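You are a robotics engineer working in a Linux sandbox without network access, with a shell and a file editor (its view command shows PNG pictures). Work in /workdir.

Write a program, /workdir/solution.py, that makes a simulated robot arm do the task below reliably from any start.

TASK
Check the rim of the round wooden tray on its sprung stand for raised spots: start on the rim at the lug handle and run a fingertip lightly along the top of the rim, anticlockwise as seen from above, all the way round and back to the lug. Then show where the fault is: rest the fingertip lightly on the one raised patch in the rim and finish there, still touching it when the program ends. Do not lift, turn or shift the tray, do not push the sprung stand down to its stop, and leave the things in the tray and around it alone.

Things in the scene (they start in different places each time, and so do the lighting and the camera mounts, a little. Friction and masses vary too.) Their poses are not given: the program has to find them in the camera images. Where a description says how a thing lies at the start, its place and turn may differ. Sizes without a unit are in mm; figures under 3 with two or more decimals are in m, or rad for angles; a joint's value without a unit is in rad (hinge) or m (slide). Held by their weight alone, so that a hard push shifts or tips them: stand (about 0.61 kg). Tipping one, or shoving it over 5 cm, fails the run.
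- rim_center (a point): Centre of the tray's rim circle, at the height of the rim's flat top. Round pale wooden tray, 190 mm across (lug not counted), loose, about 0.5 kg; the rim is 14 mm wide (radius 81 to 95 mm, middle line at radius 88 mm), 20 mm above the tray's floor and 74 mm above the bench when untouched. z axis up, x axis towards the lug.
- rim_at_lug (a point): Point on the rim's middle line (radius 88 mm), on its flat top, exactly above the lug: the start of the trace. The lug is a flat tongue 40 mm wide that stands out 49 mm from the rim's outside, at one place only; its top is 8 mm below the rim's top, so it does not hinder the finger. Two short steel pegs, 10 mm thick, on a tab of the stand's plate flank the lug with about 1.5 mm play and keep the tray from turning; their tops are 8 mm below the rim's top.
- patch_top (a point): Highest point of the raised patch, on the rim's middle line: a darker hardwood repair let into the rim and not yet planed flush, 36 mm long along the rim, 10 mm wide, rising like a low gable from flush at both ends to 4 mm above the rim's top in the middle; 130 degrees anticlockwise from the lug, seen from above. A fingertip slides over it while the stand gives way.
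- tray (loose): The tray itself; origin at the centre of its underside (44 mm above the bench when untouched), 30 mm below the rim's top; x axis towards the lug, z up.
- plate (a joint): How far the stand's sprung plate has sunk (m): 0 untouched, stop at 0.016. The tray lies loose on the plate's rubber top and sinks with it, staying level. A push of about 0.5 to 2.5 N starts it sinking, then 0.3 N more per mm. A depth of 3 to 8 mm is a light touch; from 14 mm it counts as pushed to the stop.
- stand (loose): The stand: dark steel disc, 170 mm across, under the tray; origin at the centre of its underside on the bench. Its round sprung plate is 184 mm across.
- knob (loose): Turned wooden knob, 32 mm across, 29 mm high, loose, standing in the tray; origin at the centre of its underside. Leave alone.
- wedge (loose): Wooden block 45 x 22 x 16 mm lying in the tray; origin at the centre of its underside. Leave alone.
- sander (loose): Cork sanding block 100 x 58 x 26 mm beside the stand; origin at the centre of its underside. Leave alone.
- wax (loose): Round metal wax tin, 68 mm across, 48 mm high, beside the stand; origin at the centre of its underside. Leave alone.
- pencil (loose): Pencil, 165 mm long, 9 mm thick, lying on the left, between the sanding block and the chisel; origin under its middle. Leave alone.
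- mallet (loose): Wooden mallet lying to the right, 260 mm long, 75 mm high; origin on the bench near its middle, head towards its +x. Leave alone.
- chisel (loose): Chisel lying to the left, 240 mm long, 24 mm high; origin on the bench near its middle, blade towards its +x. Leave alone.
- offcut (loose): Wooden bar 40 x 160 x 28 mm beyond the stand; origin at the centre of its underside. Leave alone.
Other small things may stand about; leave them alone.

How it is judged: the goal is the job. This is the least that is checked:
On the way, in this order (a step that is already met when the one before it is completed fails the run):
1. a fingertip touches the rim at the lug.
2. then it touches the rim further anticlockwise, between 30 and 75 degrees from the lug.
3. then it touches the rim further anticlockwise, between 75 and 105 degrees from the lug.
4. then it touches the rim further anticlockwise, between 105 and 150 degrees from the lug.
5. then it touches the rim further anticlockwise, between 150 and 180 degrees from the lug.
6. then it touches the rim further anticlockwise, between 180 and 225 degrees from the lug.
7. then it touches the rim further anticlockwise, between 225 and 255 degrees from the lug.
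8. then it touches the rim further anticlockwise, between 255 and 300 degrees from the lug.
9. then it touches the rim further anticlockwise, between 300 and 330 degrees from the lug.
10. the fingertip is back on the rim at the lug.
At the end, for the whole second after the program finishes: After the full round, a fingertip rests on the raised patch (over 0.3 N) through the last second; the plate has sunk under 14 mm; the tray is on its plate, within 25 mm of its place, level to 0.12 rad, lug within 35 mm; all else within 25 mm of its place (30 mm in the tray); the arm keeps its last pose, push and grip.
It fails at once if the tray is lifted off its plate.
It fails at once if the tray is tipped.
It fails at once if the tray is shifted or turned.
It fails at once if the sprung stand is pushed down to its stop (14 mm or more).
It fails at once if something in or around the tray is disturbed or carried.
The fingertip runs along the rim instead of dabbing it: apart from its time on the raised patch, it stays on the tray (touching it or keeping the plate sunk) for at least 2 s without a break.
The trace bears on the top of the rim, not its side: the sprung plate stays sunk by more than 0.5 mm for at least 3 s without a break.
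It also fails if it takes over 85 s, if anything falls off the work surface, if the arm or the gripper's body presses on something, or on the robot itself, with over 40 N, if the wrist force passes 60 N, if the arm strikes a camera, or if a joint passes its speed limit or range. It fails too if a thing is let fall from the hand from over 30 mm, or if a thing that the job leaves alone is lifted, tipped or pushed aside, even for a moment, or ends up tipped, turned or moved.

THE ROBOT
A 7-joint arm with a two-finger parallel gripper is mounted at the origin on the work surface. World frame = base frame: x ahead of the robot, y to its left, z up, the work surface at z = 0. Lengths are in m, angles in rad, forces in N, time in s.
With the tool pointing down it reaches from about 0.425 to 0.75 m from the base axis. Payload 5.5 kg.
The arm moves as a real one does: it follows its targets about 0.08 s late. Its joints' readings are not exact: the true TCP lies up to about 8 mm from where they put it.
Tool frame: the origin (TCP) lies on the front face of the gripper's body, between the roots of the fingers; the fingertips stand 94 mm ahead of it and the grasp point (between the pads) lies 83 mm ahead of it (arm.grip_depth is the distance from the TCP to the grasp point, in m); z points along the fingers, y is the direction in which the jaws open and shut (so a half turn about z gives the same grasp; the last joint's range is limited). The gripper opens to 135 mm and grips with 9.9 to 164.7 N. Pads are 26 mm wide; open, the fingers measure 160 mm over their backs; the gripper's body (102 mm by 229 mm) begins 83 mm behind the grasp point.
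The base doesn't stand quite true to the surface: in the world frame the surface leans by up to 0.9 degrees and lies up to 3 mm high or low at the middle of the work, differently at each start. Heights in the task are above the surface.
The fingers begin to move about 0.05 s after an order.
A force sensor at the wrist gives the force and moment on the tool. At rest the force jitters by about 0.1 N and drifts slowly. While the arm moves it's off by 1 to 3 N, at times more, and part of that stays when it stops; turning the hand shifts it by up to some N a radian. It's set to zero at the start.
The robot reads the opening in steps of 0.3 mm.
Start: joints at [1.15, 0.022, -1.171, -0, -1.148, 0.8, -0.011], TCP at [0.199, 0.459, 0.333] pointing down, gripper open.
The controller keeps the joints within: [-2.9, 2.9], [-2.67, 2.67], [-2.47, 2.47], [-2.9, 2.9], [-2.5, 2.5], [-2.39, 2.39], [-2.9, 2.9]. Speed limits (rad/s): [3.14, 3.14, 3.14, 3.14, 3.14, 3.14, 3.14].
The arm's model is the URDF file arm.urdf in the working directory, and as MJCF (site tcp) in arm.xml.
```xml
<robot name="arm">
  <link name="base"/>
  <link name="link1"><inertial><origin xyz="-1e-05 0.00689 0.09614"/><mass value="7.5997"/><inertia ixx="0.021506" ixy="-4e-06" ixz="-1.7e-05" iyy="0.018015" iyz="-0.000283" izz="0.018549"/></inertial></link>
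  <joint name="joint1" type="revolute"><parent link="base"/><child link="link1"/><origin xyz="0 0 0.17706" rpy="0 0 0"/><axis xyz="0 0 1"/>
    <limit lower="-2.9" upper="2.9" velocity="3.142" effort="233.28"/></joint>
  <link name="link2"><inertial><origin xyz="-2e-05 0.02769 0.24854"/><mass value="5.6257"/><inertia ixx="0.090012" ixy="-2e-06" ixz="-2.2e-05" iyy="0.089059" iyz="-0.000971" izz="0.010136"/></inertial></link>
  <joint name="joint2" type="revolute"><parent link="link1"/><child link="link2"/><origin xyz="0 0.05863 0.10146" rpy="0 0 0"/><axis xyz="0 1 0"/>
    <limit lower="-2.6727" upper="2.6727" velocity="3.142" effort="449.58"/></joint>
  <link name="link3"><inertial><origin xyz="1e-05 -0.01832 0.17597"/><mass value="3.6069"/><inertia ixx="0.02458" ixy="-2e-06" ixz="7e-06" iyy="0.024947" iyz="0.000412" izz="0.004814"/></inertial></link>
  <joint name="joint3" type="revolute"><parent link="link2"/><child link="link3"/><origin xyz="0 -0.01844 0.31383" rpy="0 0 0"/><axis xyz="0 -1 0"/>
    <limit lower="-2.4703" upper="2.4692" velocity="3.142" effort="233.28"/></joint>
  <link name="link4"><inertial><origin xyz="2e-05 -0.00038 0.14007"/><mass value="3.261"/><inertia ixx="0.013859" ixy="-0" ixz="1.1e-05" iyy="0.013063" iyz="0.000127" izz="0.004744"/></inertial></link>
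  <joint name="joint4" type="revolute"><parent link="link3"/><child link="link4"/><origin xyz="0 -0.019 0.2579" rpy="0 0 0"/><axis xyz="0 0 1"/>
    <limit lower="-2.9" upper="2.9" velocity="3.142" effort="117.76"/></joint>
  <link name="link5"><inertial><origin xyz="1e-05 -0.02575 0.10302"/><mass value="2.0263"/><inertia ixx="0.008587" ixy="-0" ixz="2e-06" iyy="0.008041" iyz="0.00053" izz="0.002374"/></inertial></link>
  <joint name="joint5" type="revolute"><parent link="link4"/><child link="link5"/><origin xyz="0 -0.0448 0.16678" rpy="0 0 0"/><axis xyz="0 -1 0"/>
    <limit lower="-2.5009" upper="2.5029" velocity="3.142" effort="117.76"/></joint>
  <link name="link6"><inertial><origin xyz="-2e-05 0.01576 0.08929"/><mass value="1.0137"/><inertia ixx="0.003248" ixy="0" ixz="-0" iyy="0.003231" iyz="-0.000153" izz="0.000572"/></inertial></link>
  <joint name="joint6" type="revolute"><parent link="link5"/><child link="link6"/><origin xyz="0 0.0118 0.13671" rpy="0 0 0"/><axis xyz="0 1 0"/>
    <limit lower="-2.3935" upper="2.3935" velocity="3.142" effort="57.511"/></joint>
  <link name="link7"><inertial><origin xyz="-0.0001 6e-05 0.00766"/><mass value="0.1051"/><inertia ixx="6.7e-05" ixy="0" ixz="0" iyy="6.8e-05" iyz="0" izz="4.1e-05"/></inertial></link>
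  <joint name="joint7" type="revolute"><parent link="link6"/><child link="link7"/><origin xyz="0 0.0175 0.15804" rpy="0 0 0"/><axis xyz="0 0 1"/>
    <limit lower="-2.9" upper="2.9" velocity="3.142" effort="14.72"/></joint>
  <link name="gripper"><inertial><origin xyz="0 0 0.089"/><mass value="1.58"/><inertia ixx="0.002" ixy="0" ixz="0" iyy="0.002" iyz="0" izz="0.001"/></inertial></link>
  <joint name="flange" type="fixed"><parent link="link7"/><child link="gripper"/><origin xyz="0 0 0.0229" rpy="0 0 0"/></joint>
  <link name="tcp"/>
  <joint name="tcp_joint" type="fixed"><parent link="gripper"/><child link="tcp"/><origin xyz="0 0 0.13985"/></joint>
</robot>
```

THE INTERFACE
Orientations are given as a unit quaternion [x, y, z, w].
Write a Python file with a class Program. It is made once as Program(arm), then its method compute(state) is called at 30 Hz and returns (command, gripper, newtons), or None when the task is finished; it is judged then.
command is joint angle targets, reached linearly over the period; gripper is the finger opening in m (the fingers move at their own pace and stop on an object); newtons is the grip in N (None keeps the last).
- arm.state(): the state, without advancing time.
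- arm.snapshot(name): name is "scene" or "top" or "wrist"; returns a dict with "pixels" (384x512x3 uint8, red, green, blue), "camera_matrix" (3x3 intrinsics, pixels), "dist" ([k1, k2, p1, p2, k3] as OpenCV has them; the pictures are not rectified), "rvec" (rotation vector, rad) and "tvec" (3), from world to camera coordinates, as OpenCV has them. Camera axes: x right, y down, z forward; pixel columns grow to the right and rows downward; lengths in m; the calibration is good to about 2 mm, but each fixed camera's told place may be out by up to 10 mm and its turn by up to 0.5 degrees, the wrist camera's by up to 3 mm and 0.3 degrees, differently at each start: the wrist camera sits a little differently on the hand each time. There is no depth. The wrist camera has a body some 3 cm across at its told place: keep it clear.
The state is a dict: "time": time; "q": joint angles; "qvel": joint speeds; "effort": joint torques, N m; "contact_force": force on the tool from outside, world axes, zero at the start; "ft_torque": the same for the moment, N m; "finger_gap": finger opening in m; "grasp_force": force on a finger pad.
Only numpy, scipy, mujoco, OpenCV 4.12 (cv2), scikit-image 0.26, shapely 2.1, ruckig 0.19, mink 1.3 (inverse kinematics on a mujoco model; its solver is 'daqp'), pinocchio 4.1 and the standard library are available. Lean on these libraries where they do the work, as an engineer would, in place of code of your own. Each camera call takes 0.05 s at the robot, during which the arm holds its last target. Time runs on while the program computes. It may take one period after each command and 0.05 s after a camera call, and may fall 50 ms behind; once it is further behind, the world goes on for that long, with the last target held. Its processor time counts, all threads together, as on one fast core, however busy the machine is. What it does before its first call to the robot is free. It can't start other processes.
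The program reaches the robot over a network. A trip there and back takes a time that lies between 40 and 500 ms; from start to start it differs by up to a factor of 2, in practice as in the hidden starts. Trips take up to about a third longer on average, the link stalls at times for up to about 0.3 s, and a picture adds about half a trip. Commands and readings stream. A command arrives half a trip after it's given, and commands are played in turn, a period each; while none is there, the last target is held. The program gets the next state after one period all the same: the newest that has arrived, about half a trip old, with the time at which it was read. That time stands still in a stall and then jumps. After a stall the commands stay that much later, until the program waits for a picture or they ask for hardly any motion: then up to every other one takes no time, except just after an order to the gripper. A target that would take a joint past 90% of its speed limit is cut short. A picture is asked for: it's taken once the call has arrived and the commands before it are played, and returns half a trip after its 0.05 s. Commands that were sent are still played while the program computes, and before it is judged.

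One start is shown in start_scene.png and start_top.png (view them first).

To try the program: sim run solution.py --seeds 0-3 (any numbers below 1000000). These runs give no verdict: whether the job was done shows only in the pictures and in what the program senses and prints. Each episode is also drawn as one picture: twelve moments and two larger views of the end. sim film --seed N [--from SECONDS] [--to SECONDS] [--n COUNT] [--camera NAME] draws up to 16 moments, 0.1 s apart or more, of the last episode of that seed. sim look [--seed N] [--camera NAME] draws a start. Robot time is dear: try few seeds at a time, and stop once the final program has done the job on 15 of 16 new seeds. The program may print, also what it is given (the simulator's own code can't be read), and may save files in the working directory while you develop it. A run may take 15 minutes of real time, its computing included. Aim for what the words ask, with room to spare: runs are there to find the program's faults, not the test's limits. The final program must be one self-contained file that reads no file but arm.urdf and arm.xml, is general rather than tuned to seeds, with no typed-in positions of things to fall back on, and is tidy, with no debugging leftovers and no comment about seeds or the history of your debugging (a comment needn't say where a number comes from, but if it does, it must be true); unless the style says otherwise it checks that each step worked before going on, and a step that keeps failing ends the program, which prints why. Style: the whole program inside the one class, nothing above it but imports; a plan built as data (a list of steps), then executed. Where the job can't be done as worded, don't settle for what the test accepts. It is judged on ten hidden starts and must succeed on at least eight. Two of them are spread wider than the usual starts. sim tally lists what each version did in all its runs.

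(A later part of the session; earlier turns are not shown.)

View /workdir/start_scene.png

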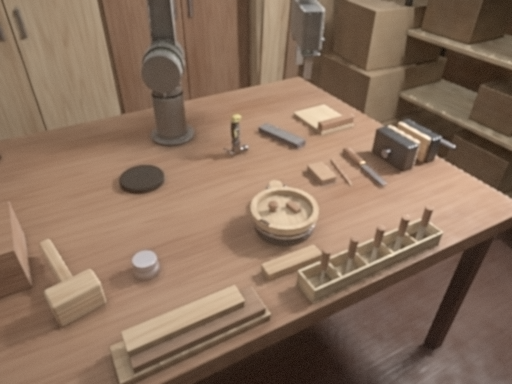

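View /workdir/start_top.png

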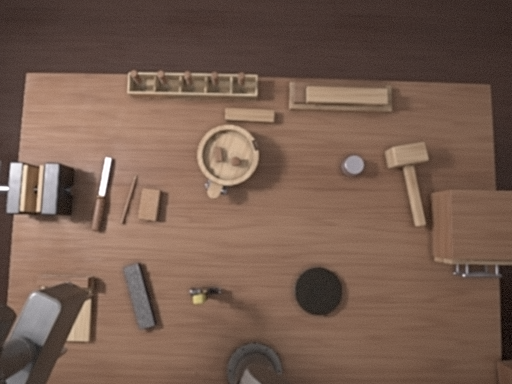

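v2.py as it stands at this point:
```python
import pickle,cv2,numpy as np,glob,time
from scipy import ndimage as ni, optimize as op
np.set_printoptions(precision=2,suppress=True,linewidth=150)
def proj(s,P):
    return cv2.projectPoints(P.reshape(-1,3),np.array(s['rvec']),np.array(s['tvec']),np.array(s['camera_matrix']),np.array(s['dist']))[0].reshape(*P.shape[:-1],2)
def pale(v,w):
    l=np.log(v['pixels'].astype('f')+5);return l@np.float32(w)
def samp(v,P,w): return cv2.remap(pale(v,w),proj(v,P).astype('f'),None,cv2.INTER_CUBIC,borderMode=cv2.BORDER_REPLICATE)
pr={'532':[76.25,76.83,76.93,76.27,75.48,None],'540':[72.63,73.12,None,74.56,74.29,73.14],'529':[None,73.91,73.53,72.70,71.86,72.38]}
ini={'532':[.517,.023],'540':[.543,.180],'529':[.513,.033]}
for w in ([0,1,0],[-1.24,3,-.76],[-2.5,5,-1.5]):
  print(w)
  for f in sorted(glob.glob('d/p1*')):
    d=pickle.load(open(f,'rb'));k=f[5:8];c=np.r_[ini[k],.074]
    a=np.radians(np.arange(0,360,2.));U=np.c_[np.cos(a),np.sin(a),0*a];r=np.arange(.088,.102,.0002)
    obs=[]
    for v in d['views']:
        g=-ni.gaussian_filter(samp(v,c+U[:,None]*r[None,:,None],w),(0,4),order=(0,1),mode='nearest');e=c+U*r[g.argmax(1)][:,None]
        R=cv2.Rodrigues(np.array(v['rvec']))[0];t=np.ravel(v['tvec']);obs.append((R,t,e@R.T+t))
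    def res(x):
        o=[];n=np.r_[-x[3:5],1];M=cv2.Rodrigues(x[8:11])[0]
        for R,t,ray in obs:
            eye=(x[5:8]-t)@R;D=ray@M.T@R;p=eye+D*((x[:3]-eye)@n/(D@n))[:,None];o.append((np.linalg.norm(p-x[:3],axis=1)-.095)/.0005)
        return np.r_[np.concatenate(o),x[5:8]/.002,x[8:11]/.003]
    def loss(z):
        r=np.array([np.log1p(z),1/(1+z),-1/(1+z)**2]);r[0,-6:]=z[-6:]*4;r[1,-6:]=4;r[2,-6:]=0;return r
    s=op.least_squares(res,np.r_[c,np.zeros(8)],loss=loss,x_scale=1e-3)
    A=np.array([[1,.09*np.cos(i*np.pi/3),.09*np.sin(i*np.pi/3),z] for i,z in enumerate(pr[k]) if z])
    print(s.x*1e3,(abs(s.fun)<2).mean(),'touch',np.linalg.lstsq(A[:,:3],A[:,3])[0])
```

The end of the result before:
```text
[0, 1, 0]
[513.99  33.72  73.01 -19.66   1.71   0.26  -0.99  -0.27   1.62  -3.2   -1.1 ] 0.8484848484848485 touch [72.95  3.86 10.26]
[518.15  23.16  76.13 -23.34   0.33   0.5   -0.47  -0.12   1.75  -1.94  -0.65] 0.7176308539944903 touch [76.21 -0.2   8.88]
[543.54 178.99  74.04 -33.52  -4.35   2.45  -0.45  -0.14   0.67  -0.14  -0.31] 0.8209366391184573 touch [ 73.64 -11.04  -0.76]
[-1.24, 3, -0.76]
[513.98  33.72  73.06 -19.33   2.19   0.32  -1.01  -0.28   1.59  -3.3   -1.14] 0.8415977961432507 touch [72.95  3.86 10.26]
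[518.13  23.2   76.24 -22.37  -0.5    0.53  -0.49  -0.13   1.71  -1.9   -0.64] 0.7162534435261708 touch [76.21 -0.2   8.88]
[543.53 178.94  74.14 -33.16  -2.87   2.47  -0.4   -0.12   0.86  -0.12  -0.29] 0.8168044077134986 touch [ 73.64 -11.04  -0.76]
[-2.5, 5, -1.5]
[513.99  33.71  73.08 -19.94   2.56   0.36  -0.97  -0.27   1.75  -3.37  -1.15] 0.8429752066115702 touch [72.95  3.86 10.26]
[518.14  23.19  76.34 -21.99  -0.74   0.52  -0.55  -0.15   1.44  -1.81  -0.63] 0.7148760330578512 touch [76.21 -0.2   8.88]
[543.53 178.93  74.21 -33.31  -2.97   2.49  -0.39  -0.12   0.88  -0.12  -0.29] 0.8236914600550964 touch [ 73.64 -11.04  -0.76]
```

```bash
cd /workdir; python - <<'E'
s=open('v2.py').read()
s=s.replace("for w in ([0,1,0],[-1.24,3,-.76],[-2.5,5,-1.5]):","ims=[]\nfor w in ([-1.24,3,-.76],):")
s=s.replace("def res(x):","def res(x,obs=obs):").replace("D=ray@M.T@R;","W=cv2.Rodrigues(np.r_[x[11:13],0])[0];tip=(TIP-t)@R;eye=tip+W@(eye-tip);D=ray@M.T@R@W.T;")
s=s.replace("np.zeros(8)","np.zeros(10)")
s=s.replace("pr={","TIP=np.array([-.0815,.0033,.194])@np.array([[0.0005,-0.9659,-0.2589],[1,0.0004,0.0006],[-0.0005,-0.2589,0.9659]])\npr={")
s+='''    v=d['touch'];x=s.x;c=x[:3];g=-ni.gaussian_filter(samp(v,c+U[:,None]*r[None,:,None],w),(0,4),order=(0,1),mode='nearest');e=c+U*r[g.argmax(1)][:,None]
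    uv=proj(v,e);e=e[(uv[:,1]>10)&(uv[:,1]<205)]
    R=cv2.Rodrigues(np.array(v['rvec']))[0];t=np.ravel(v['tvec'])
    s2=op.least_squares(lambda y:res(np.r_[y,x[3:]],[(R,t,e@R.T+t)]),c,loss='cauchy',x_scale=1e-3);print('   close',s2.x*1e3)
    im=cv2.resize(v['pixels'][...,::-1],None,fx=4,fy=4);u=proj(v,np.array([((TIP-x[5:8])@cv2.Rodrigues(x[8:11])[0]-t)@R]))[0];print(u);cv2.circle(im,(int(u[0]*4+2),int(u[1]*4+2)),3,(0,255,0));ims.append(im[700:1100,800:1300])
cv2.imwrite('v.png',np.hstack(ims))
'''
open('v3.py','w').write(s)
E
python v3.py
```

View /workdir/v.png

```text
[-1.24, 3, -0.76]
[513.94  34.62  73.39 -14.42  13.89   0.1   -1.2   -0.33   0.8   -2.59  -0.98   7.02  -0.  ] 0.8250688705234159 touch [72.95  3.86 10.26]
   close [514.99  33.57  72.12]
[262.09 231.89]
[518.2   22.91  76.12 -23.29  -4.49   0.6   -0.48  -0.13   1.78  -2.15  -0.71  -2.24  -0.5 ] 0.721763085399449 touch [76.21 -0.2   8.88]
   close [519.72  23.48  75.61]
[261.25 231.17]
[543.36 179.8   74.37 -29.84   8.62   2.13  -0.46  -0.13   0.41   0.93   0.01   6.69   1.11] 0.8154269972451791 touch [ 73.64 -11.04  -0.76]
   close [545.09 179.3   72.99]
[258.06 230.71]
```

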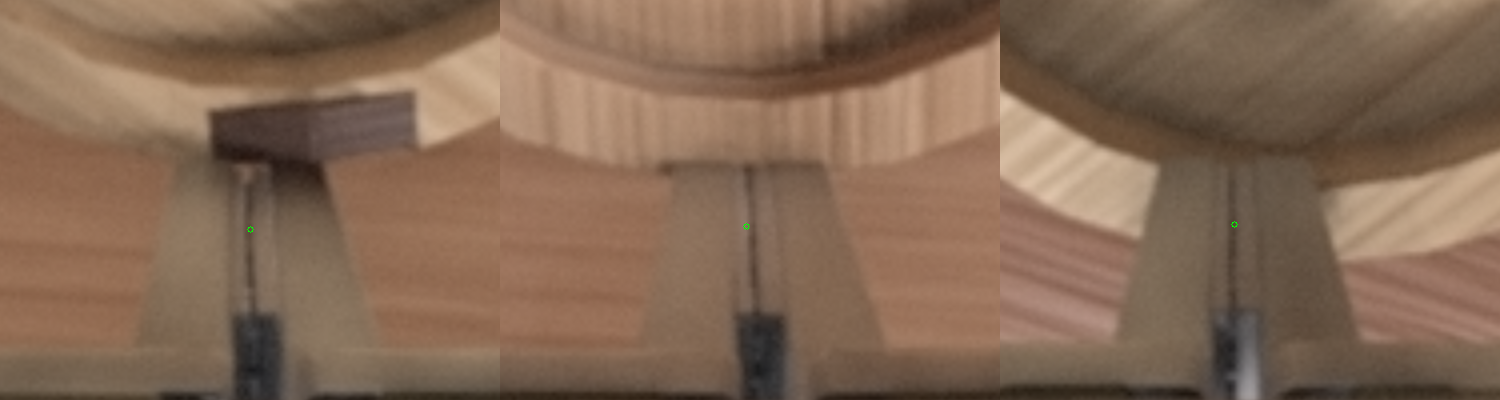

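```bash
cd /workdir; cat > solution.py <<'E'
import cv2
import mink
import mujoco
import numpy as np
import ruckig
from scipy import ndimage, optimize


class Program:
    """Runs a fingertip round the tray's rim, then rests it on the raised patch.

    The cameras give the rim's centre and the directions of lug and patch; touch
    gives the rim's height. The fingers stay shut and point straight down.

    A pose is (x, y, z, yaw) of the fingertip; yaw is the direction in which the
    tip lies from the wrist camera. Steps are generators of joint targets.
    """

    class StepFailed(Exception):
        """A step's own check did not pass."""

    # Robot
    PERIOD = 1 / 30
    TIME_LIMIT = 82.0
    TIP_AHEAD = 0.094
    TIP_HALF_WIDTH = 0.012
    GRIP = 15.0
    TRAVEL_SPEED = 0.30
    NEAR_SPEED = 0.08
    TRACE_SPEED = 0.028
    PROBE_SPEED = 0.004
    TURN_SPEED = 1.6

    # Tray and stand
    RIM_HEIGHT = 0.074
    RIM_MIDDLE = 0.088
    RIM_OUTER = 0.095
    LUG_DROP = 0.008
    PATCH_DEGREES = 130
    PATCH_HALF_LENGTH = 0.018
    PATCH_RISE = 0.004
    SPRING = 300.0
    MAX_SLOPE = 0.017

    # Looking and touching
    VIEW_HEIGHT = 0.21
    CLEARANCE = 0.030
    PROBE_RANGE = 0.009
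    DEPTH = 0.0045
    FREE_FORCE = 0.35
    TOUCH_FORCE = 0.8
    LIGHT_FORCE = 6.0
    SNAG_FORCE = 8.0

    def __init__(self, arm):
        self.arm = arm
        self.model = mujoco.MjModel.from_xml_path("arm.xml")
        self.data = mujoco.MjData(self.model)
        self.config = mink.Configuration(self.model)
        self.tool_task = mink.FrameTask("tcp", "site", 1.0, 0.5)
        self.posture_task = mink.PostureTask(self.model, 1e-3)
        self.limits = [mink.ConfigurationLimit(self.model)]

        self.state = None
        self.pose = None  # last commanded pose
        self.tips, self.forces = [], []  # one entry for each fresh reading
        self.centre = self.lug = self.patch = None
        self.force_zero = None  # force reading just before the last touch
        self.contact_height = None  # tip height at which the last touch began
        self.preload = None  # push that starts the plate sinking

        # (name, action, step to go back to if it fails, tries)
        plan = [
            ("find tray", self.find_tray, "find tray", 3),
            ("measure tray", self.measure_tray, "measure tray", 3),
            ("touch rim at lug", self.touch_lug, "touch rim at lug", 3),
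            ("trace rim", self.trace_rim, "measure tray", 2),
            ("rest on patch", self.rest_on_patch, "rest on patch", 3),
        ]
        self.targets = self.execute(plan)

    # ------------------------------------------------------------ execution

    def compute(self, state):
        if self.state is None:
            self.config.update(state["q"])
            self.posture_task.set_target(state["q"])
            self.pose = self.pose_of(state["q"])
        if self.state is None or state["time"] > self.state["time"]:
            self.tips.append(self.pose_of(state["q"])[:3])
            self.forces.append(np.array(state["contact_force"]))
        self.state = state
        if state["time"] > self.TIME_LIMIT:
            print("Stopped: out of time.")
            return None
        target = next(self.targets, None)
        return None if target is None else (target, 0.0, self.GRIP)

    def execute(self, plan):
        names = [step[0] for step in plan]
        failures = dict.fromkeys(names, 0)
        index = 0
        while index < len(plan):
            name, action, fallback, tries = plan[index]
            try:
                outcome = yield from action()
            except self.StepFailed as reason:
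                print(f"{self.state['time']:.1f} s, {name} failed: {reason}")
                failures[name] += 1
                if failures[name] >= tries:
                    print(f"Stopped: '{name}' failed {tries} times.")
                    yield from self.rise_to(self.RIM_HEIGHT + self.CLEARANCE)
                    return
                index = names.index(fallback)
            else:
                print(f"{self.state['time']:.1f} s, {name}: {outcome}")
                index += 1

    def require(self, condition, reason):
        if not condition:
            raise self.StepFailed(reason)

    # ---------------------------------------------------------------- steps

    def find_tray(self):
        """Place the tray roughly, from the top camera."""
        yield from self.hold(0.1)
        xs, ys = np.arange(0.2, 1.0, 0.003), np.arange(-0.65, 0.65, 0.003)
        self.centre, score = self.search_ring(self.photograph("top"), xs, ys)
        self.require(score > 0.33, f"no tray-sized ring in the top view (score {score:.2f})")
        return f"near {self.centre[:2].round(3)}, score {score:.2f}"

    def measure_tray(self):
        """Look from three evenly spaced turns, so that errors of the camera mount cancel."""
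        yield from self.rise_to(self.VIEW_HEIGHT)
        bearing = self.bearing()
        views, centres = [], []
        for turn in np.radians([120, 0, -120]):
            yaw = bearing + turn
            # From here the camera sees the whole rim, past the fingers.
            place = self.centre + 0.055 * self.ray(yaw) - 0.07 * self.ray(yaw + np.pi / 2)
            yield from self.move([*place[:2], self.VIEW_HEIGHT, yaw], self.TRAVEL_SPEED)
            yield from self.hold(0.3)
            views.append(self.photograph("wrist"))
            self.centre = self.fit_rim(views[-1])
            centres.append(self.centre)
        self.centre = np.mean(centres, axis=0)
        spread = np.linalg.norm(centres - self.centre, axis=1).max()
        self.require(spread < 0.010, f"the views disagree by {spread * 1e3:.0f} mm")
        self.lug, self.patch = self.find_marks(views, centres)
        return (f"centre {self.centre.round(4)} (views within {spread * 1e3:.1f} mm), "
                f"lug at {np.degrees(self.lug):.0f} deg, "
                f"patch {np.degrees(self.patch - self.lug):.0f} deg further on")

    def touch_lug(self):
        push = yield from self.touch(self.lug, self.centre[2])
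        return f"rim at z = {self.contact_height * 1e3:.1f} mm, pushing {push:.1f} N"

    def trace_rim(self):
        """Slide once round at a steady depth, following the rim's height by force."""
        first = len(self.tips)
        start = self.rim_point(self.lug)
        trim = 0.0
        length = 2 * np.pi * self.RIM_MIDDLE + self.TIP_HALF_WIDTH / 2
        for (distance,) in self.profile([0.0], [length], [self.TRACE_SPEED], [0.02]):
            angle = self.lug + distance / self.RIM_MIDDLE
            point = self.rim_point(angle)
            force = self.load(7)
            where = f"{np.degrees(angle - self.lug):.0f} deg from the lug"
            self.require(np.hypot(*force[:2]) < self.SNAG_FORCE, f"snagged {where}")
            self.require(force[2] < self.LIGHT_FORCE + 1.0, f"pushing too hard {where}")
            self.require(self.load(21)[2] > self.FREE_FORCE, f"lost the rim {where}")

            # The force reading drifts in motion, so it may move the tip only
            # as far as the lean of the bench could explain.
            angles, heights = self.felt_surface(-5)
            error = np.median(heights - self.patch_lift(angles - self.patch)) - trim
            bound = 0.0007 + self.MAX_SLOPE * np.linalg.norm(point - start)
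            trim = np.clip(trim + error * self.PERIOD / 0.8, -bound, bound)

            # Rising a little early eases the drag on the patch's uphill side.
            lift = self.patch_lift(angle - self.patch + np.array([0.0, 0.05])).max()
            height = self.contact_height + trim + lift - self.DEPTH
            yield self.joints_for([*point, height, self.pose[3]])
        yield from self.settle()
        self.require(self.load()[2] > self.TOUCH_FORCE, "not on the rim after the round")

        felt_at, rise = self.felt_bump(first)
        felt = f"{rise * 1e3:.1f} mm high, {np.degrees(felt_at - self.lug):.0f} deg from the lug"
        self.require(abs(felt_at - self.patch) * self.RIM_MIDDLE < self.PATCH_HALF_LENGTH,
                     f"the highest spot felt ({felt}) is not the patch seen")
        return f"back at the lug; felt a spot {felt}"

    def rest_on_patch(self):
        push = yield from self.touch(self.patch, self.centre[2] + self.PATCH_RISE)
        return f"patch at z = {self.contact_height * 1e3:.1f} mm, pushing {push:.1f} N"

    # ---------------------------------------------------------------- touch

    def touch(self, angle, expected):
        """Come down on the rim near a height and sink the plate by DEPTH; return the push."""
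        def at(height):
            return [*self.rim_point(angle), height, self.bearing()]

        yield from self.rise_to(expected + self.CLEARANCE)
        yield from self.move(at(self.pose[2]), self.TRAVEL_SPEED)
        yield from self.move(at(expected + self.PROBE_RANGE), self.NEAR_SPEED)
        yield from self.settle()
        self.force_zero = np.median(self.forces[-9:], axis=0)
        first = len(self.tips) - 9

        for target in self.move(at(expected - self.PROBE_RANGE), self.PROBE_SPEED):
            yield target
            if self.load(5)[2] > self.TOUCH_FORCE:
                break
        yield from self.settle()
        self.require(self.load()[2] > self.FREE_FORCE, "felt nothing where the rim was seen")

        pushes = np.array(self.forces[first:])[:, 2] - self.force_zero[2]
        last_free = np.flatnonzero(ndimage.median_filter(pushes, 3) < self.FREE_FORCE)[-1]
        self.contact_height = self.tips[first + last_free][2]
        yield from self.move(at(self.contact_height - self.DEPTH), self.PROBE_SPEED)
        yield from self.settle()
        push = self.load()[2]
        self.require(self.TOUCH_FORCE < push < self.LIGHT_FORCE, f"{push:.1f} N is no light touch")
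        self.preload = push - self.SPRING * (self.contact_height - self.tips[-1][2])
        return push

    def load(self, count=9):
        """Force on the fingertip: the median of the latest readings."""
        return np.median(self.forces[-count:], axis=0) - self.force_zero

    def felt_surface(self, first):
        """Angles and unloaded rim heights (above the last touch), from a reading onwards."""
        tips = np.array(self.tips[first:])
        pushes = np.array(self.forces[first:])[:, 2] - self.force_zero[2]
        angles = np.arctan2(tips[:, 1] - self.centre[1], tips[:, 0] - self.centre[0])
        return angles, tips[:, 2] + (pushes - self.preload) / self.SPRING - self.contact_height

    def felt_bump(self, first):
        """Angle and height of the spot that stood highest above the rim on both its sides."""
        angles, heights = self.felt_surface(first)
        grid = self.lug + np.radians(np.arange(360))
        heights = np.interp(grid, angles, ndimage.median_filter(heights, 7), period=2 * np.pi)
        shape = self.patch_lift(np.radians(np.arange(-35, 36))) / self.PATCH_RISE
        shape -= shape.mean()
        rises = ndimage.correlate1d(heights, shape / (shape @ shape), mode="wrap")
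        return grid[rises.argmax()], rises.max()

    def patch_lift(self, offsets):
        """How far the patch lifts the flat fingertip, at angles from the patch's top."""
        gap = np.arccos(np.cos(offsets)) * self.RIM_MIDDLE - self.TIP_HALF_WIDTH
        return self.PATCH_RISE * np.clip(1 - gap / self.PATCH_HALF_LENGTH, 0, 1)

    # --------------------------------------------------------------- vision

    def photograph(self, camera):
        """A snapshot with a 'pale' image added, high for bright, yellowish wood."""
        view = dict(self.arm.snapshot(camera))
        logs = np.log(np.asarray(view["pixels"], np.float32) + 5)
        view["pale"] = cv2.transform(logs, np.float32([[-2.5, 5.0, -1.5]]))
        return view

    @staticmethod
    def sample(view, points):
        """Paleness at a 2-D array of world points; NaN outside the picture."""
        camera = [np.asarray(view[key], float) for key in ("rvec", "tvec", "camera_matrix", "dist")]
        pixels = cv2.projectPoints(points.reshape(-1, 3), *camera)[0]
        pixels = pixels.reshape(*points.shape[:2], 2).astype(np.float32)
        return cv2.remap(view["pale"], pixels, None, cv2.INTER_LINEAR, borderValue=np.nan)

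    def search_ring(self, view, xs, ys):
        """Best centre on a grid for a pale, tray-sized disc, and its score (at most 1)."""
        grid = np.stack(np.broadcast_arrays(xs[:, None], ys, self.RIM_HEIGHT), axis=-1)
        slopes = np.nan_to_num(np.gradient(ndimage.gaussian_filter(self.sample(view, grid), 0.7)))
        slopes /= np.linalg.norm(slopes, axis=0) + 0.05
        cell = xs[1] - xs[0]
        reach = int(self.RIM_OUTER / cell) + 4
        offsets = np.mgrid[-reach:reach + 1, -reach:reach + 1] * cell
        radii = np.linalg.norm(offsets, axis=0) + 1e-9
        ring = np.exp(-((radii - self.RIM_OUTER) / cell) ** 2)
        inward = -offsets / radii * ring / ring.sum()
        scores = sum(cv2.filter2D(slope, -1, kernel, borderType=cv2.BORDER_CONSTANT)
                     for slope, kernel in zip(slopes, inward))
        return grid.reshape(-1, 3)[scores.argmax()], scores.max()

    def fit_rim(self, view):
        """The rim's centre in 3-D, from its outer edge in one view and its known radius."""
        span = np.arange(-0.15, 0.15, 0.003)
        centre, _ = self.search_ring(view, self.centre[0] + span, self.centre[1] + span)
        eye = -cv2.Rodrigues(np.asarray(view["rvec"], float))[0].T @ np.ravel(view["tvec"])
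        spokes = self.ray(np.radians(np.arange(0, 360, 2)))

        def misfit(guess, edges):
            level = eye + (edges - eye) * (guess[2] - eye[2]) / (edges[:, 2:] - eye[2])
            return np.linalg.norm(level - guess, axis=1) - self.RIM_OUTER

        for window in (0.008, 0.004):
            radii = self.RIM_OUTER + np.arange(-window, window, 0.00025)
            strips = self.sample(view, centre + spokes[:, None] * radii[:, None])
            seen = np.isfinite(strips).all(axis=1)
            slopes = ndimage.gaussian_filter1d(strips[seen], 4, order=1, mode="nearest")
            edges = centre + spokes[seen] * radii[slopes.argmin(axis=1), None]
            self.require(seen.mean() > 0.6, "the rim is not in the wrist view")
            fit = optimize.least_squares(misfit, centre, args=(edges,), loss="cauchy",
                                         f_scale=0.0007, x_scale=0.001)
            centre = fit.x
        share = np.mean(np.abs(fit.fun) < 0.0015)
        self.require(share > 0.55, f"only {share:.0%} of the rim's edge fits a circle")
        self.require(abs(centre[2] - self.RIM_HEIGHT) < 0.02, "the ring seen has the wrong size")
        return centre

    def find_marks(self, views, centres):
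        """Directions of the pale lug and the dark patch from the rim's centre."""
        angles = np.radians(np.arange(360))

        def paleness(radial, across, height):
            """Mean over a footprint swept round the tray, one value for each degree."""
            out, side = (axis.reshape(-1, 1) for axis in np.meshgrid(radial, across))
            points = (self.ray(angles)[:, None] * out
                      + self.ray(angles + np.pi / 2)[:, None] * side + [0, 0, height])
            means = [self.sample(view, centre + points).mean(axis=1)
                     for view, centre in zip(views, centres)]
            return np.ma.masked_invalid(means)

        def contrast(inside, left, right):
            each_view = inside - (left + right) / 2
            merged = np.ma.median(each_view, axis=0).filled(0)
            return ndimage.gaussian_filter1d(merged, 2, mode="wrap")

        tongue, across = np.linspace(0.120, 0.134, 4), np.linspace(-0.017, 0.017, 9)
        lugs = contrast(*(paleness(tongue, across + shift, -self.LUG_DROP)
                          for shift in (0, -0.045, 0.045)))
        band = -paleness(self.RIM_MIDDLE + np.linspace(-0.003, 0.003, 4), across, self.PATCH_RISE / 2)
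        patches = contrast(band, np.roll(band, 24, axis=1), np.roll(band, -24, axis=1))
        patches = np.roll(patches, -self.PATCH_DEGREES)

        near = np.minimum(lugs, patches).argmax() + np.arange(-12, 13)
        lug, patch = (near[scores[near % 360].argmax()] for scores in (lugs, patches))
        self.require(min(lugs[lug % 360], patches[patch % 360]) > 0.1 and abs(patch - lug) <= 7,
                     "could not make out the lug and the patch")
        return np.radians(lug), np.radians(patch + self.PATCH_DEGREES)

    # --------------------------------------------------------------- motion

    @staticmethod
    def ray(angle):
        return np.stack([np.cos(angle), np.sin(angle), np.zeros_like(angle)], axis=-1)

    def rim_point(self, angle):
        return (self.centre + self.RIM_MIDDLE * self.ray(angle))[:2]

    def bearing(self):
        """Direction of the tray from the base; as a yaw, it lays the hand crosswise."""
        return np.arctan2(self.centre[1], self.centre[0])

    def pose_of(self, joints):
        self.data.qpos[:] = joints
        mujoco.mj_kinematics(self.model, self.data)
        tcp = self.data.site("tcp")
        axes = tcp.xmat.reshape(3, 3)
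        return np.append(tcp.xpos + self.TIP_AHEAD * axes[:, 2], np.arctan2(-axes[1, 0], -axes[0, 0]))

    def joints_for(self, pose):
        """Make a pose close to the last one the commanded pose; return its joint target."""
        self.pose = np.array(pose)
        rotation = mink.SO3.from_z_radians(pose[3]) @ mink.SO3.from_y_radians(np.pi)
        tcp = self.pose[:3] + [0, 0, self.TIP_AHEAD]
        self.tool_task.set_target(mink.SE3.from_rotation_and_translation(rotation, tcp))
        for _ in range(3):
            step = mink.solve_ik(self.config, [self.tool_task, self.posture_task], 1.0, "daqp",
                                 damping=1e-4, limits=self.limits)
            self.config.integrate_inplace(step, 1.0)
        return self.config.q.copy()

    def profile(self, start, goal, speeds, accelerations):
        """Points on a smooth straight move from rest to rest, one for each period."""
        request = ruckig.InputParameter(len(start))
        request.current_position, request.target_position = list(start), list(goal)
        request.max_velocity, request.max_acceleration = speeds, accelerations
        request.max_jerk = [6 * limit for limit in accelerations]
        request.synchronization = ruckig.Synchronization.Phase
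        path = ruckig.Trajectory(len(start))
        ruckig.Ruckig(len(start)).calculate(request, path)
        for tick in range(1, int(path.duration / self.PERIOD) + 2):
            yield path.at_time(min(tick * self.PERIOD, path.duration))[0]

    def move(self, goal, speed):
        speeds, accelerations = [speed] * 3 + [self.TURN_SPEED], [0.5] * 3 + [4.0]
        for pose in self.profile(self.pose, goal, speeds, accelerations):
            yield self.joints_for(pose)

    def rise_to(self, height):
        if self.pose[2] < height:
            yield from self.move([*self.pose[:2], height, self.pose[3]], self.NEAR_SPEED)

    def hold(self, seconds):
        for _ in range(round(seconds / self.PERIOD)):
            yield self.config.q.copy()

    def settle(self):
        """Wait until the readings, which lag the commands, show the tip at rest on target."""
        yield from self.hold(0.5)
        for target in self.hold(4.0):
            tips = np.array(self.tips[-9:])
            if np.ptp(tips, axis=0).max() < 0.0003 and np.abs(tips[-1] - self.pose[:3]).max() < 0.002:
                return
            yield target
        raise self.StepFailed("the arm did not come to rest on its target")
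E
cat > wrap.py <<'E'

import pickle
Base=Program
class Program(Base):
    def __init__(s,arm):
        s.d={'views':[],'log':[]};super().__init__(arm);s.targets=s.extra(s.targets)
    def photograph(s,c):
        v=super().photograph(c);s.d.setdefault('tops' if c=='top' else 'views',[]).append(v);return v
    def trace_rim(s):
        a=len(s.tips)
        try: return (yield from super().trace_rim())
        finally: s.d.setdefault('tr',[]).append(dict(tips=np.array(s.tips[a:]),F=np.array(s.forces[a:])-s.force_zero,c=s.centre,lug=s.lug,patch=s.patch,h=s.contact_height,pre=s.preload))
    def extra(s,g):
        yield from g
        c,l,p=s.centre,s.lug,s.patch;s.name='d/r_%d_%d.pkl'%tuple(c[:2]*1e3)
        s.d['end']=s.arm.snapshot('wrist')
        yield from s.measure_tray();print('SHIFT mm',((s.centre-c)*1e3).round(1),'deg',np.degrees([s.lug-l,s.patch-p]).round(),s.name)
        pickle.dump(s.d,open(s.name,'wb'))
    def compute(s,st):
        r=super().compute(st);s.d['log'].append(('',st,s.pose_of(st['q']),s.pose));return r
E
cat > plot3.py <<'E'
import pickle,cv2,numpy as np,sys
rows=[]
for f in sys.argv[1:]:
  d=pickle.load(open(f,'rb'))
  for T in d.get('tr',[]):
    P=T['tips']-T['c'];F=T['F'];a=np.unwrap(np.arctan2(P[:,1],P[:,0]));a=np.degrees(a-a[0])
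    im=np.full((280,1500,3),255,np.uint8)
    for v in range(-4,10): cv2.line(im,(0,200-v*20),(1800,200-v*20),(150,)*3 if v%5==0 else (230,)*3)
    for y,c in((F[:,2],(255,0,0)),(np.hypot(*F[:,:2].T),(0,0,255)),((T['tips'][:,2]-T['h'])*1e3+4.5,(0,0,0)),(np.hypot(*P[:,:2].T)*1e3-88,(0,170,0))):
        cv2.polylines(im,[np.c_[a*4+10,200-y*20].astype(np.int32)],False,c,1,cv2.LINE_AA)
    cv2.putText(im,f+' pre %.1f'%T['pre'],(5,15),0,.5,(0,0,0))
    rows.append(np.hstack([im,cv2.resize(d['end']['pixels'][140:280,190:330,::-1],(280,280))]))
cv2.imwrite('f.png',np.vstack(rows))
E
python - <<'E'
import pickle,glob,time,numpy as np
from solution import Program
class A:
    def snapshot(s,c): return s.v
for f in sorted(glob.glob('d/p1*')):
    d=pickle.load(open(f,'rb'));a=A();p=Program(a);a.v=d['top'];t=time.process_time()
    g=p.find_tray()
    try:
        while 1: next(g)
    except StopIteration as e: print(e.value)
    V=[];C=[]
    for a.v in d['views']: V.append(p.photograph(''));C.append(p.fit_rim(V[-1]))
    print(np.round(C,4),np.mean(C,0),np.degrees(p.find_marks(V,C)),time.process_time()-t)
    q=d['log'][0][1]['q'];p.config.update(q);p.posture_task.set_target(q);p.pose=p.pose_of(q);print((p.joints_for(p.pose)-q).round(3),len(list(p.move([.5,0,.2,2.],.3))),len(list(p.move([.5,0,.2,2.],.3))))
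E
```

```text
near [0.53 0.04], score 0.74
[[0.5118 0.0333 0.0742]
 [0.5144 0.0356 0.0746]
 [0.5153 0.0339 0.0725]
 [0.5124 0.0308 0.0717]] [0.51347759 0.03339572 0.07325539] [240. 369.] 0.16216374
[ 0.    -0.002 -0.002 -0.    -0.    -0.002  0.   ] 69 1
near [0.53  0.028], score 0.62
[[0.5171 0.0228 0.0772]
 [0.5188 0.0239 0.0776]
 [0.5186 0.0231 0.0754]
 [0.5161 0.0216 0.0756]] [0.51765446 0.02286088 0.07644458] [185. 316.] 0.12855406000000014
[ 0.    -0.002 -0.002 -0.    -0.    -0.002  0.   ] 69 1
near [0.539 0.196], score 0.78
[[0.5437 0.1808 0.0755]
 [0.5457 0.1786 0.0755]
 [0.5423 0.1772 0.0723]
 [0.5404 0.1778 0.0718]] [0.54301519 0.17856979 0.07376235] [148. 279.] 0.11569563999999999
[ 0.    -0.002 -0.002 -0.    -0.    -0.002  0.   ] 69 1
```

```bash
cd /workdir; cat solution.py wrap.py > dev.py; sim run dev.py --seeds 1-4; python plot3.py $(ls -tr d/r_*)
```

View /workdir/f.png

```text
seed 1: ran (55.98 s, 0.06 s of it while the program computed)
  peaks (forces smoothed over 0.04 s; joint_speed as a share of its limit): {'wrist_N': 6.08, 'joint_speed': 0.56}
  printed:
    0.1 s, find tray: near [0.539 0.196], score 0.78
    7.1 s, measure tray: centre [0.5427 0.1786 0.0736] (views within 3.3 mm), lug at 148 deg, patch 130 deg further on
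    15.7 s, touch rim at lug: rim at z = 74.9 mm, pushing 4.0 N
    37.8 s, trace rim: back at the lug; felt a spot 3.6 mm high, 132 deg from the lug
    45.5 s, rest on patch: patch at z = 77.4 mm, pushing 3.8 N
    SHIFT mm [ 0.3 -0.1  0. ] deg [1. 2.] d/r_542_178.pkl
seed 2: ran (56.54 s, 0.07 s of it while the program computed)
  peaks (forces smoothed over 0.04 s; joint_speed as a share of its limit): {'wrist_N': 5.33, 'joint_speed': 0.54}
  printed:
    0.1 s, find tray: near [0.53 0.04], score 0.74
    7.3 s, measure tray: centre [0.5132 0.0333 0.0726] (views within 2.6 mm), lug at 240 deg, patch 129 deg further on
    16.3 s, touch rim at lug: rim at z = 72.4 mm, pushing 3.5 N
    38.4 s, trace rim: back at the lug; felt a spot 3.6 mm high, 127 deg from the lug
    45.9 s, rest on patch: patch at z = 77.2 mm, pushing 3.2 N
    SHIFT mm [ 0.  -0.  -0.1] deg [0. 0.] d/r_513_33.pkl
seed 3: ran (58.23 s, 0.07 s of it while the program computed)
  peaks (forces smoothed over 0.04 s; joint_speed as a share of its limit): {'wrist_N': 6.17, 'joint_speed': 0.53}
  printed:
    0.1 s, find tray: near [ 0.608 -0.176], score 0.69
    8.0 s, measure tray: centre [ 0.602  -0.174   0.0715] (views within 1.2 mm), lug at 38 deg, patch 129 deg further on
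    16.9 s, touch rim at lug: rim at z = 72.4 mm, pushing 3.7 N
    39.0 s, trace rim: back at the lug; felt a spot 3.7 mm high, 129 deg from the lug
    47.5 s, rest on patch: patch at z = 73.1 mm, pushing 3.6 N
    SHIFT mm [-0. -0.  0.] deg [0. 0.] d/r_602_-173.pkl
seed 4: ran (55.08 s)
  peaks (forces smoothed over 0.04 s; joint_speed as a share of its limit): {'wrist_N': 5.29, 'joint_speed': 0.54}
  printed:
    0.1 s, find tray: near [0.533 0.061], score 0.64
    7.2 s, measure tray: centre [0.5333 0.0551 0.0733] (views within 1.9 mm), lug at 196 deg, patch 130 deg further on
    15.0 s, touch rim at lug: rim at z = 77.8 mm, pushing 3.8 N
    37.3 s, trace rim: back at the lug; felt a spot 3.7 mm high, 132 deg from the lug
    44.6 s, rest on patch: patch at z = 80.3 mm, pushing 3.4 N
    SHIFT mm [ 0.3  0.1 -0. ] deg [1. 1.] d/r_533_55.pkl
seed 1 drawn, picture: /workdir/pics/film_11_1.png
seed 2 drawn, picture: /workdir/pics/film_11_2.png
seed 3 drawn, picture: /workdir/pics/film_11_3.png
seed 4 drawn, picture: /workdir/pics/film_11_4.png
4 run
```

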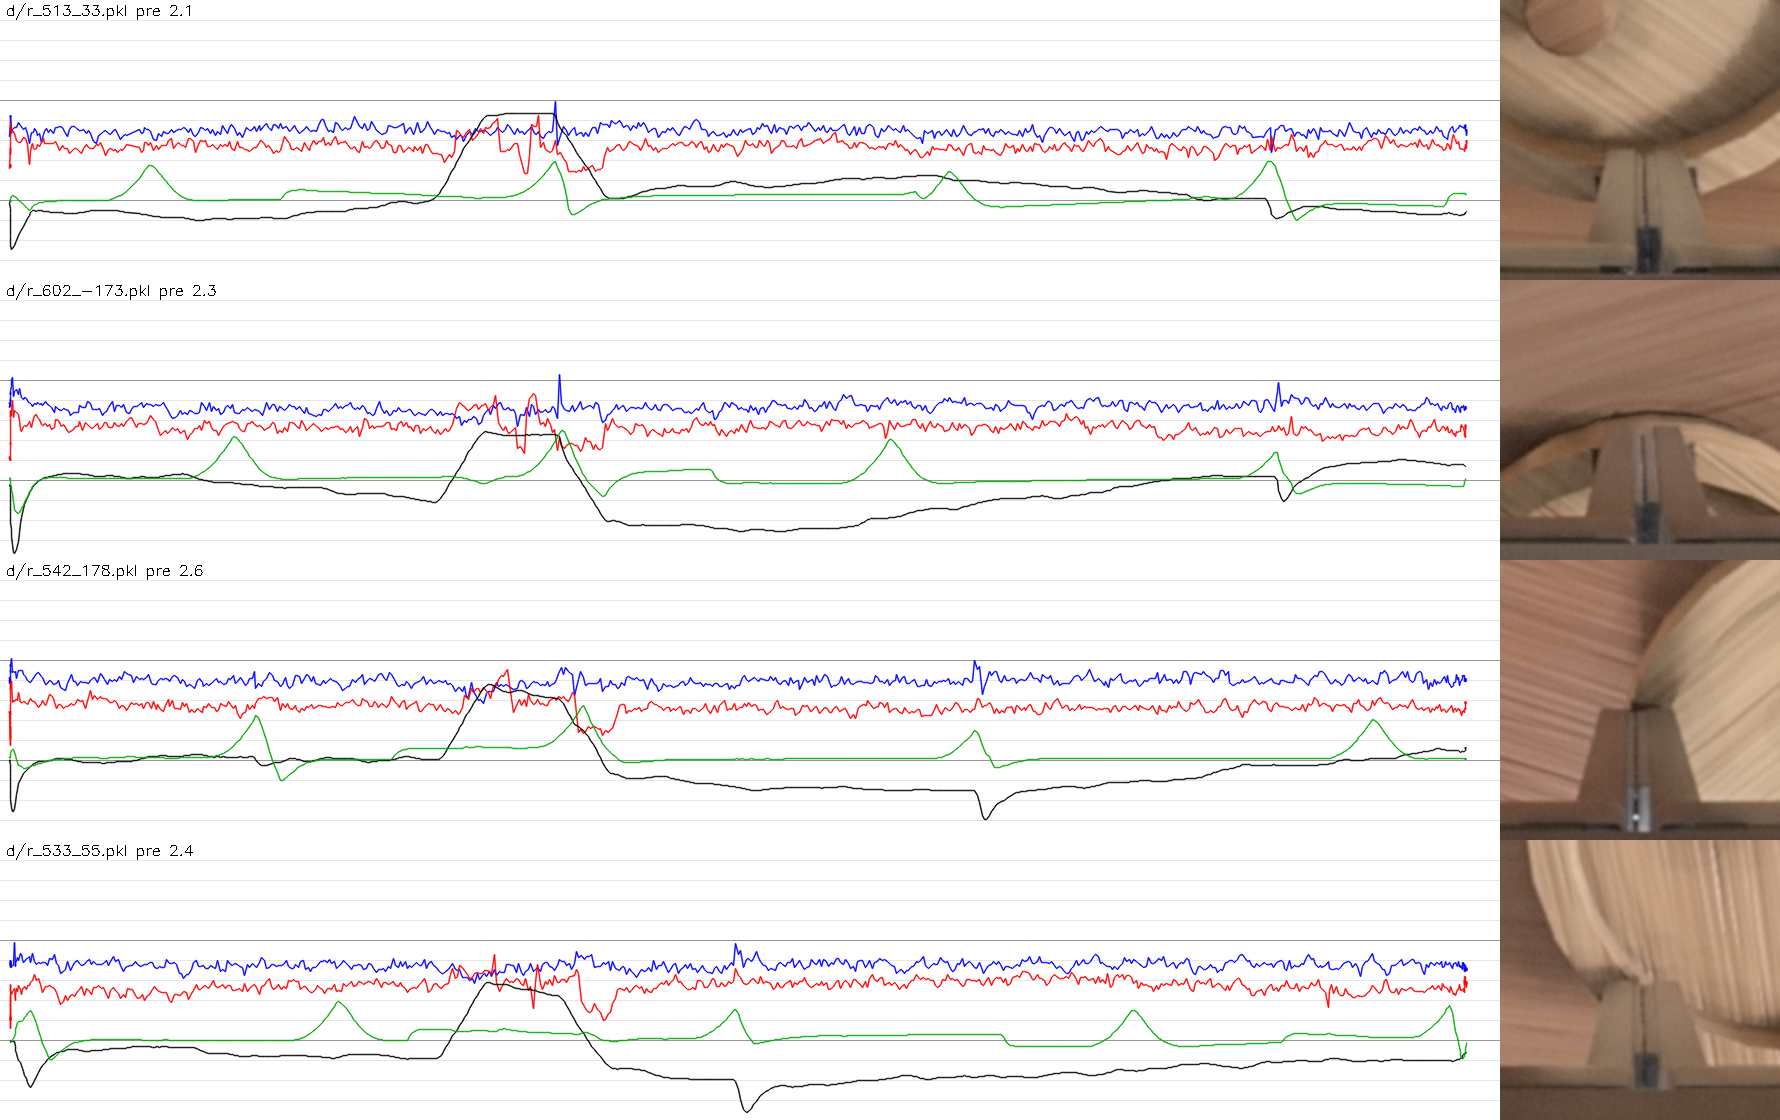

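```bash
cd /workdir; cat > diff.py <<'E'
import pickle,cv2,numpy as np,sys
from solution import Program as P
rows=[]
for f in sys.argv[1:]:
    d=pickle.load(open(f,'rb'));c=d['tr'][0]['c'];g=np.arange(-.16,.16,.0008)
    G=np.stack(np.broadcast_arrays(c[0]-g[:,None],c[1]-g,c[2]-.006),-1);row=[]
    for i in (1,2):
        a,b=[np.nan_to_num(P.sample(dict(v,pale=v['pixels'][...,1].astype('f')),G)) for v in (d['views'][i],d['views'][i-3])]
        row+=[a,128+3*(a-b)]
    rows.append(np.hstack(row))
cv2.imwrite('v.png',np.clip(np.vstack(rows),0,255).astype('u1'))
E
python diff.py d/r_542_178.pkl d/r_533_55.pkl d/r_513_33.pkl
```

View /workdir/v.png

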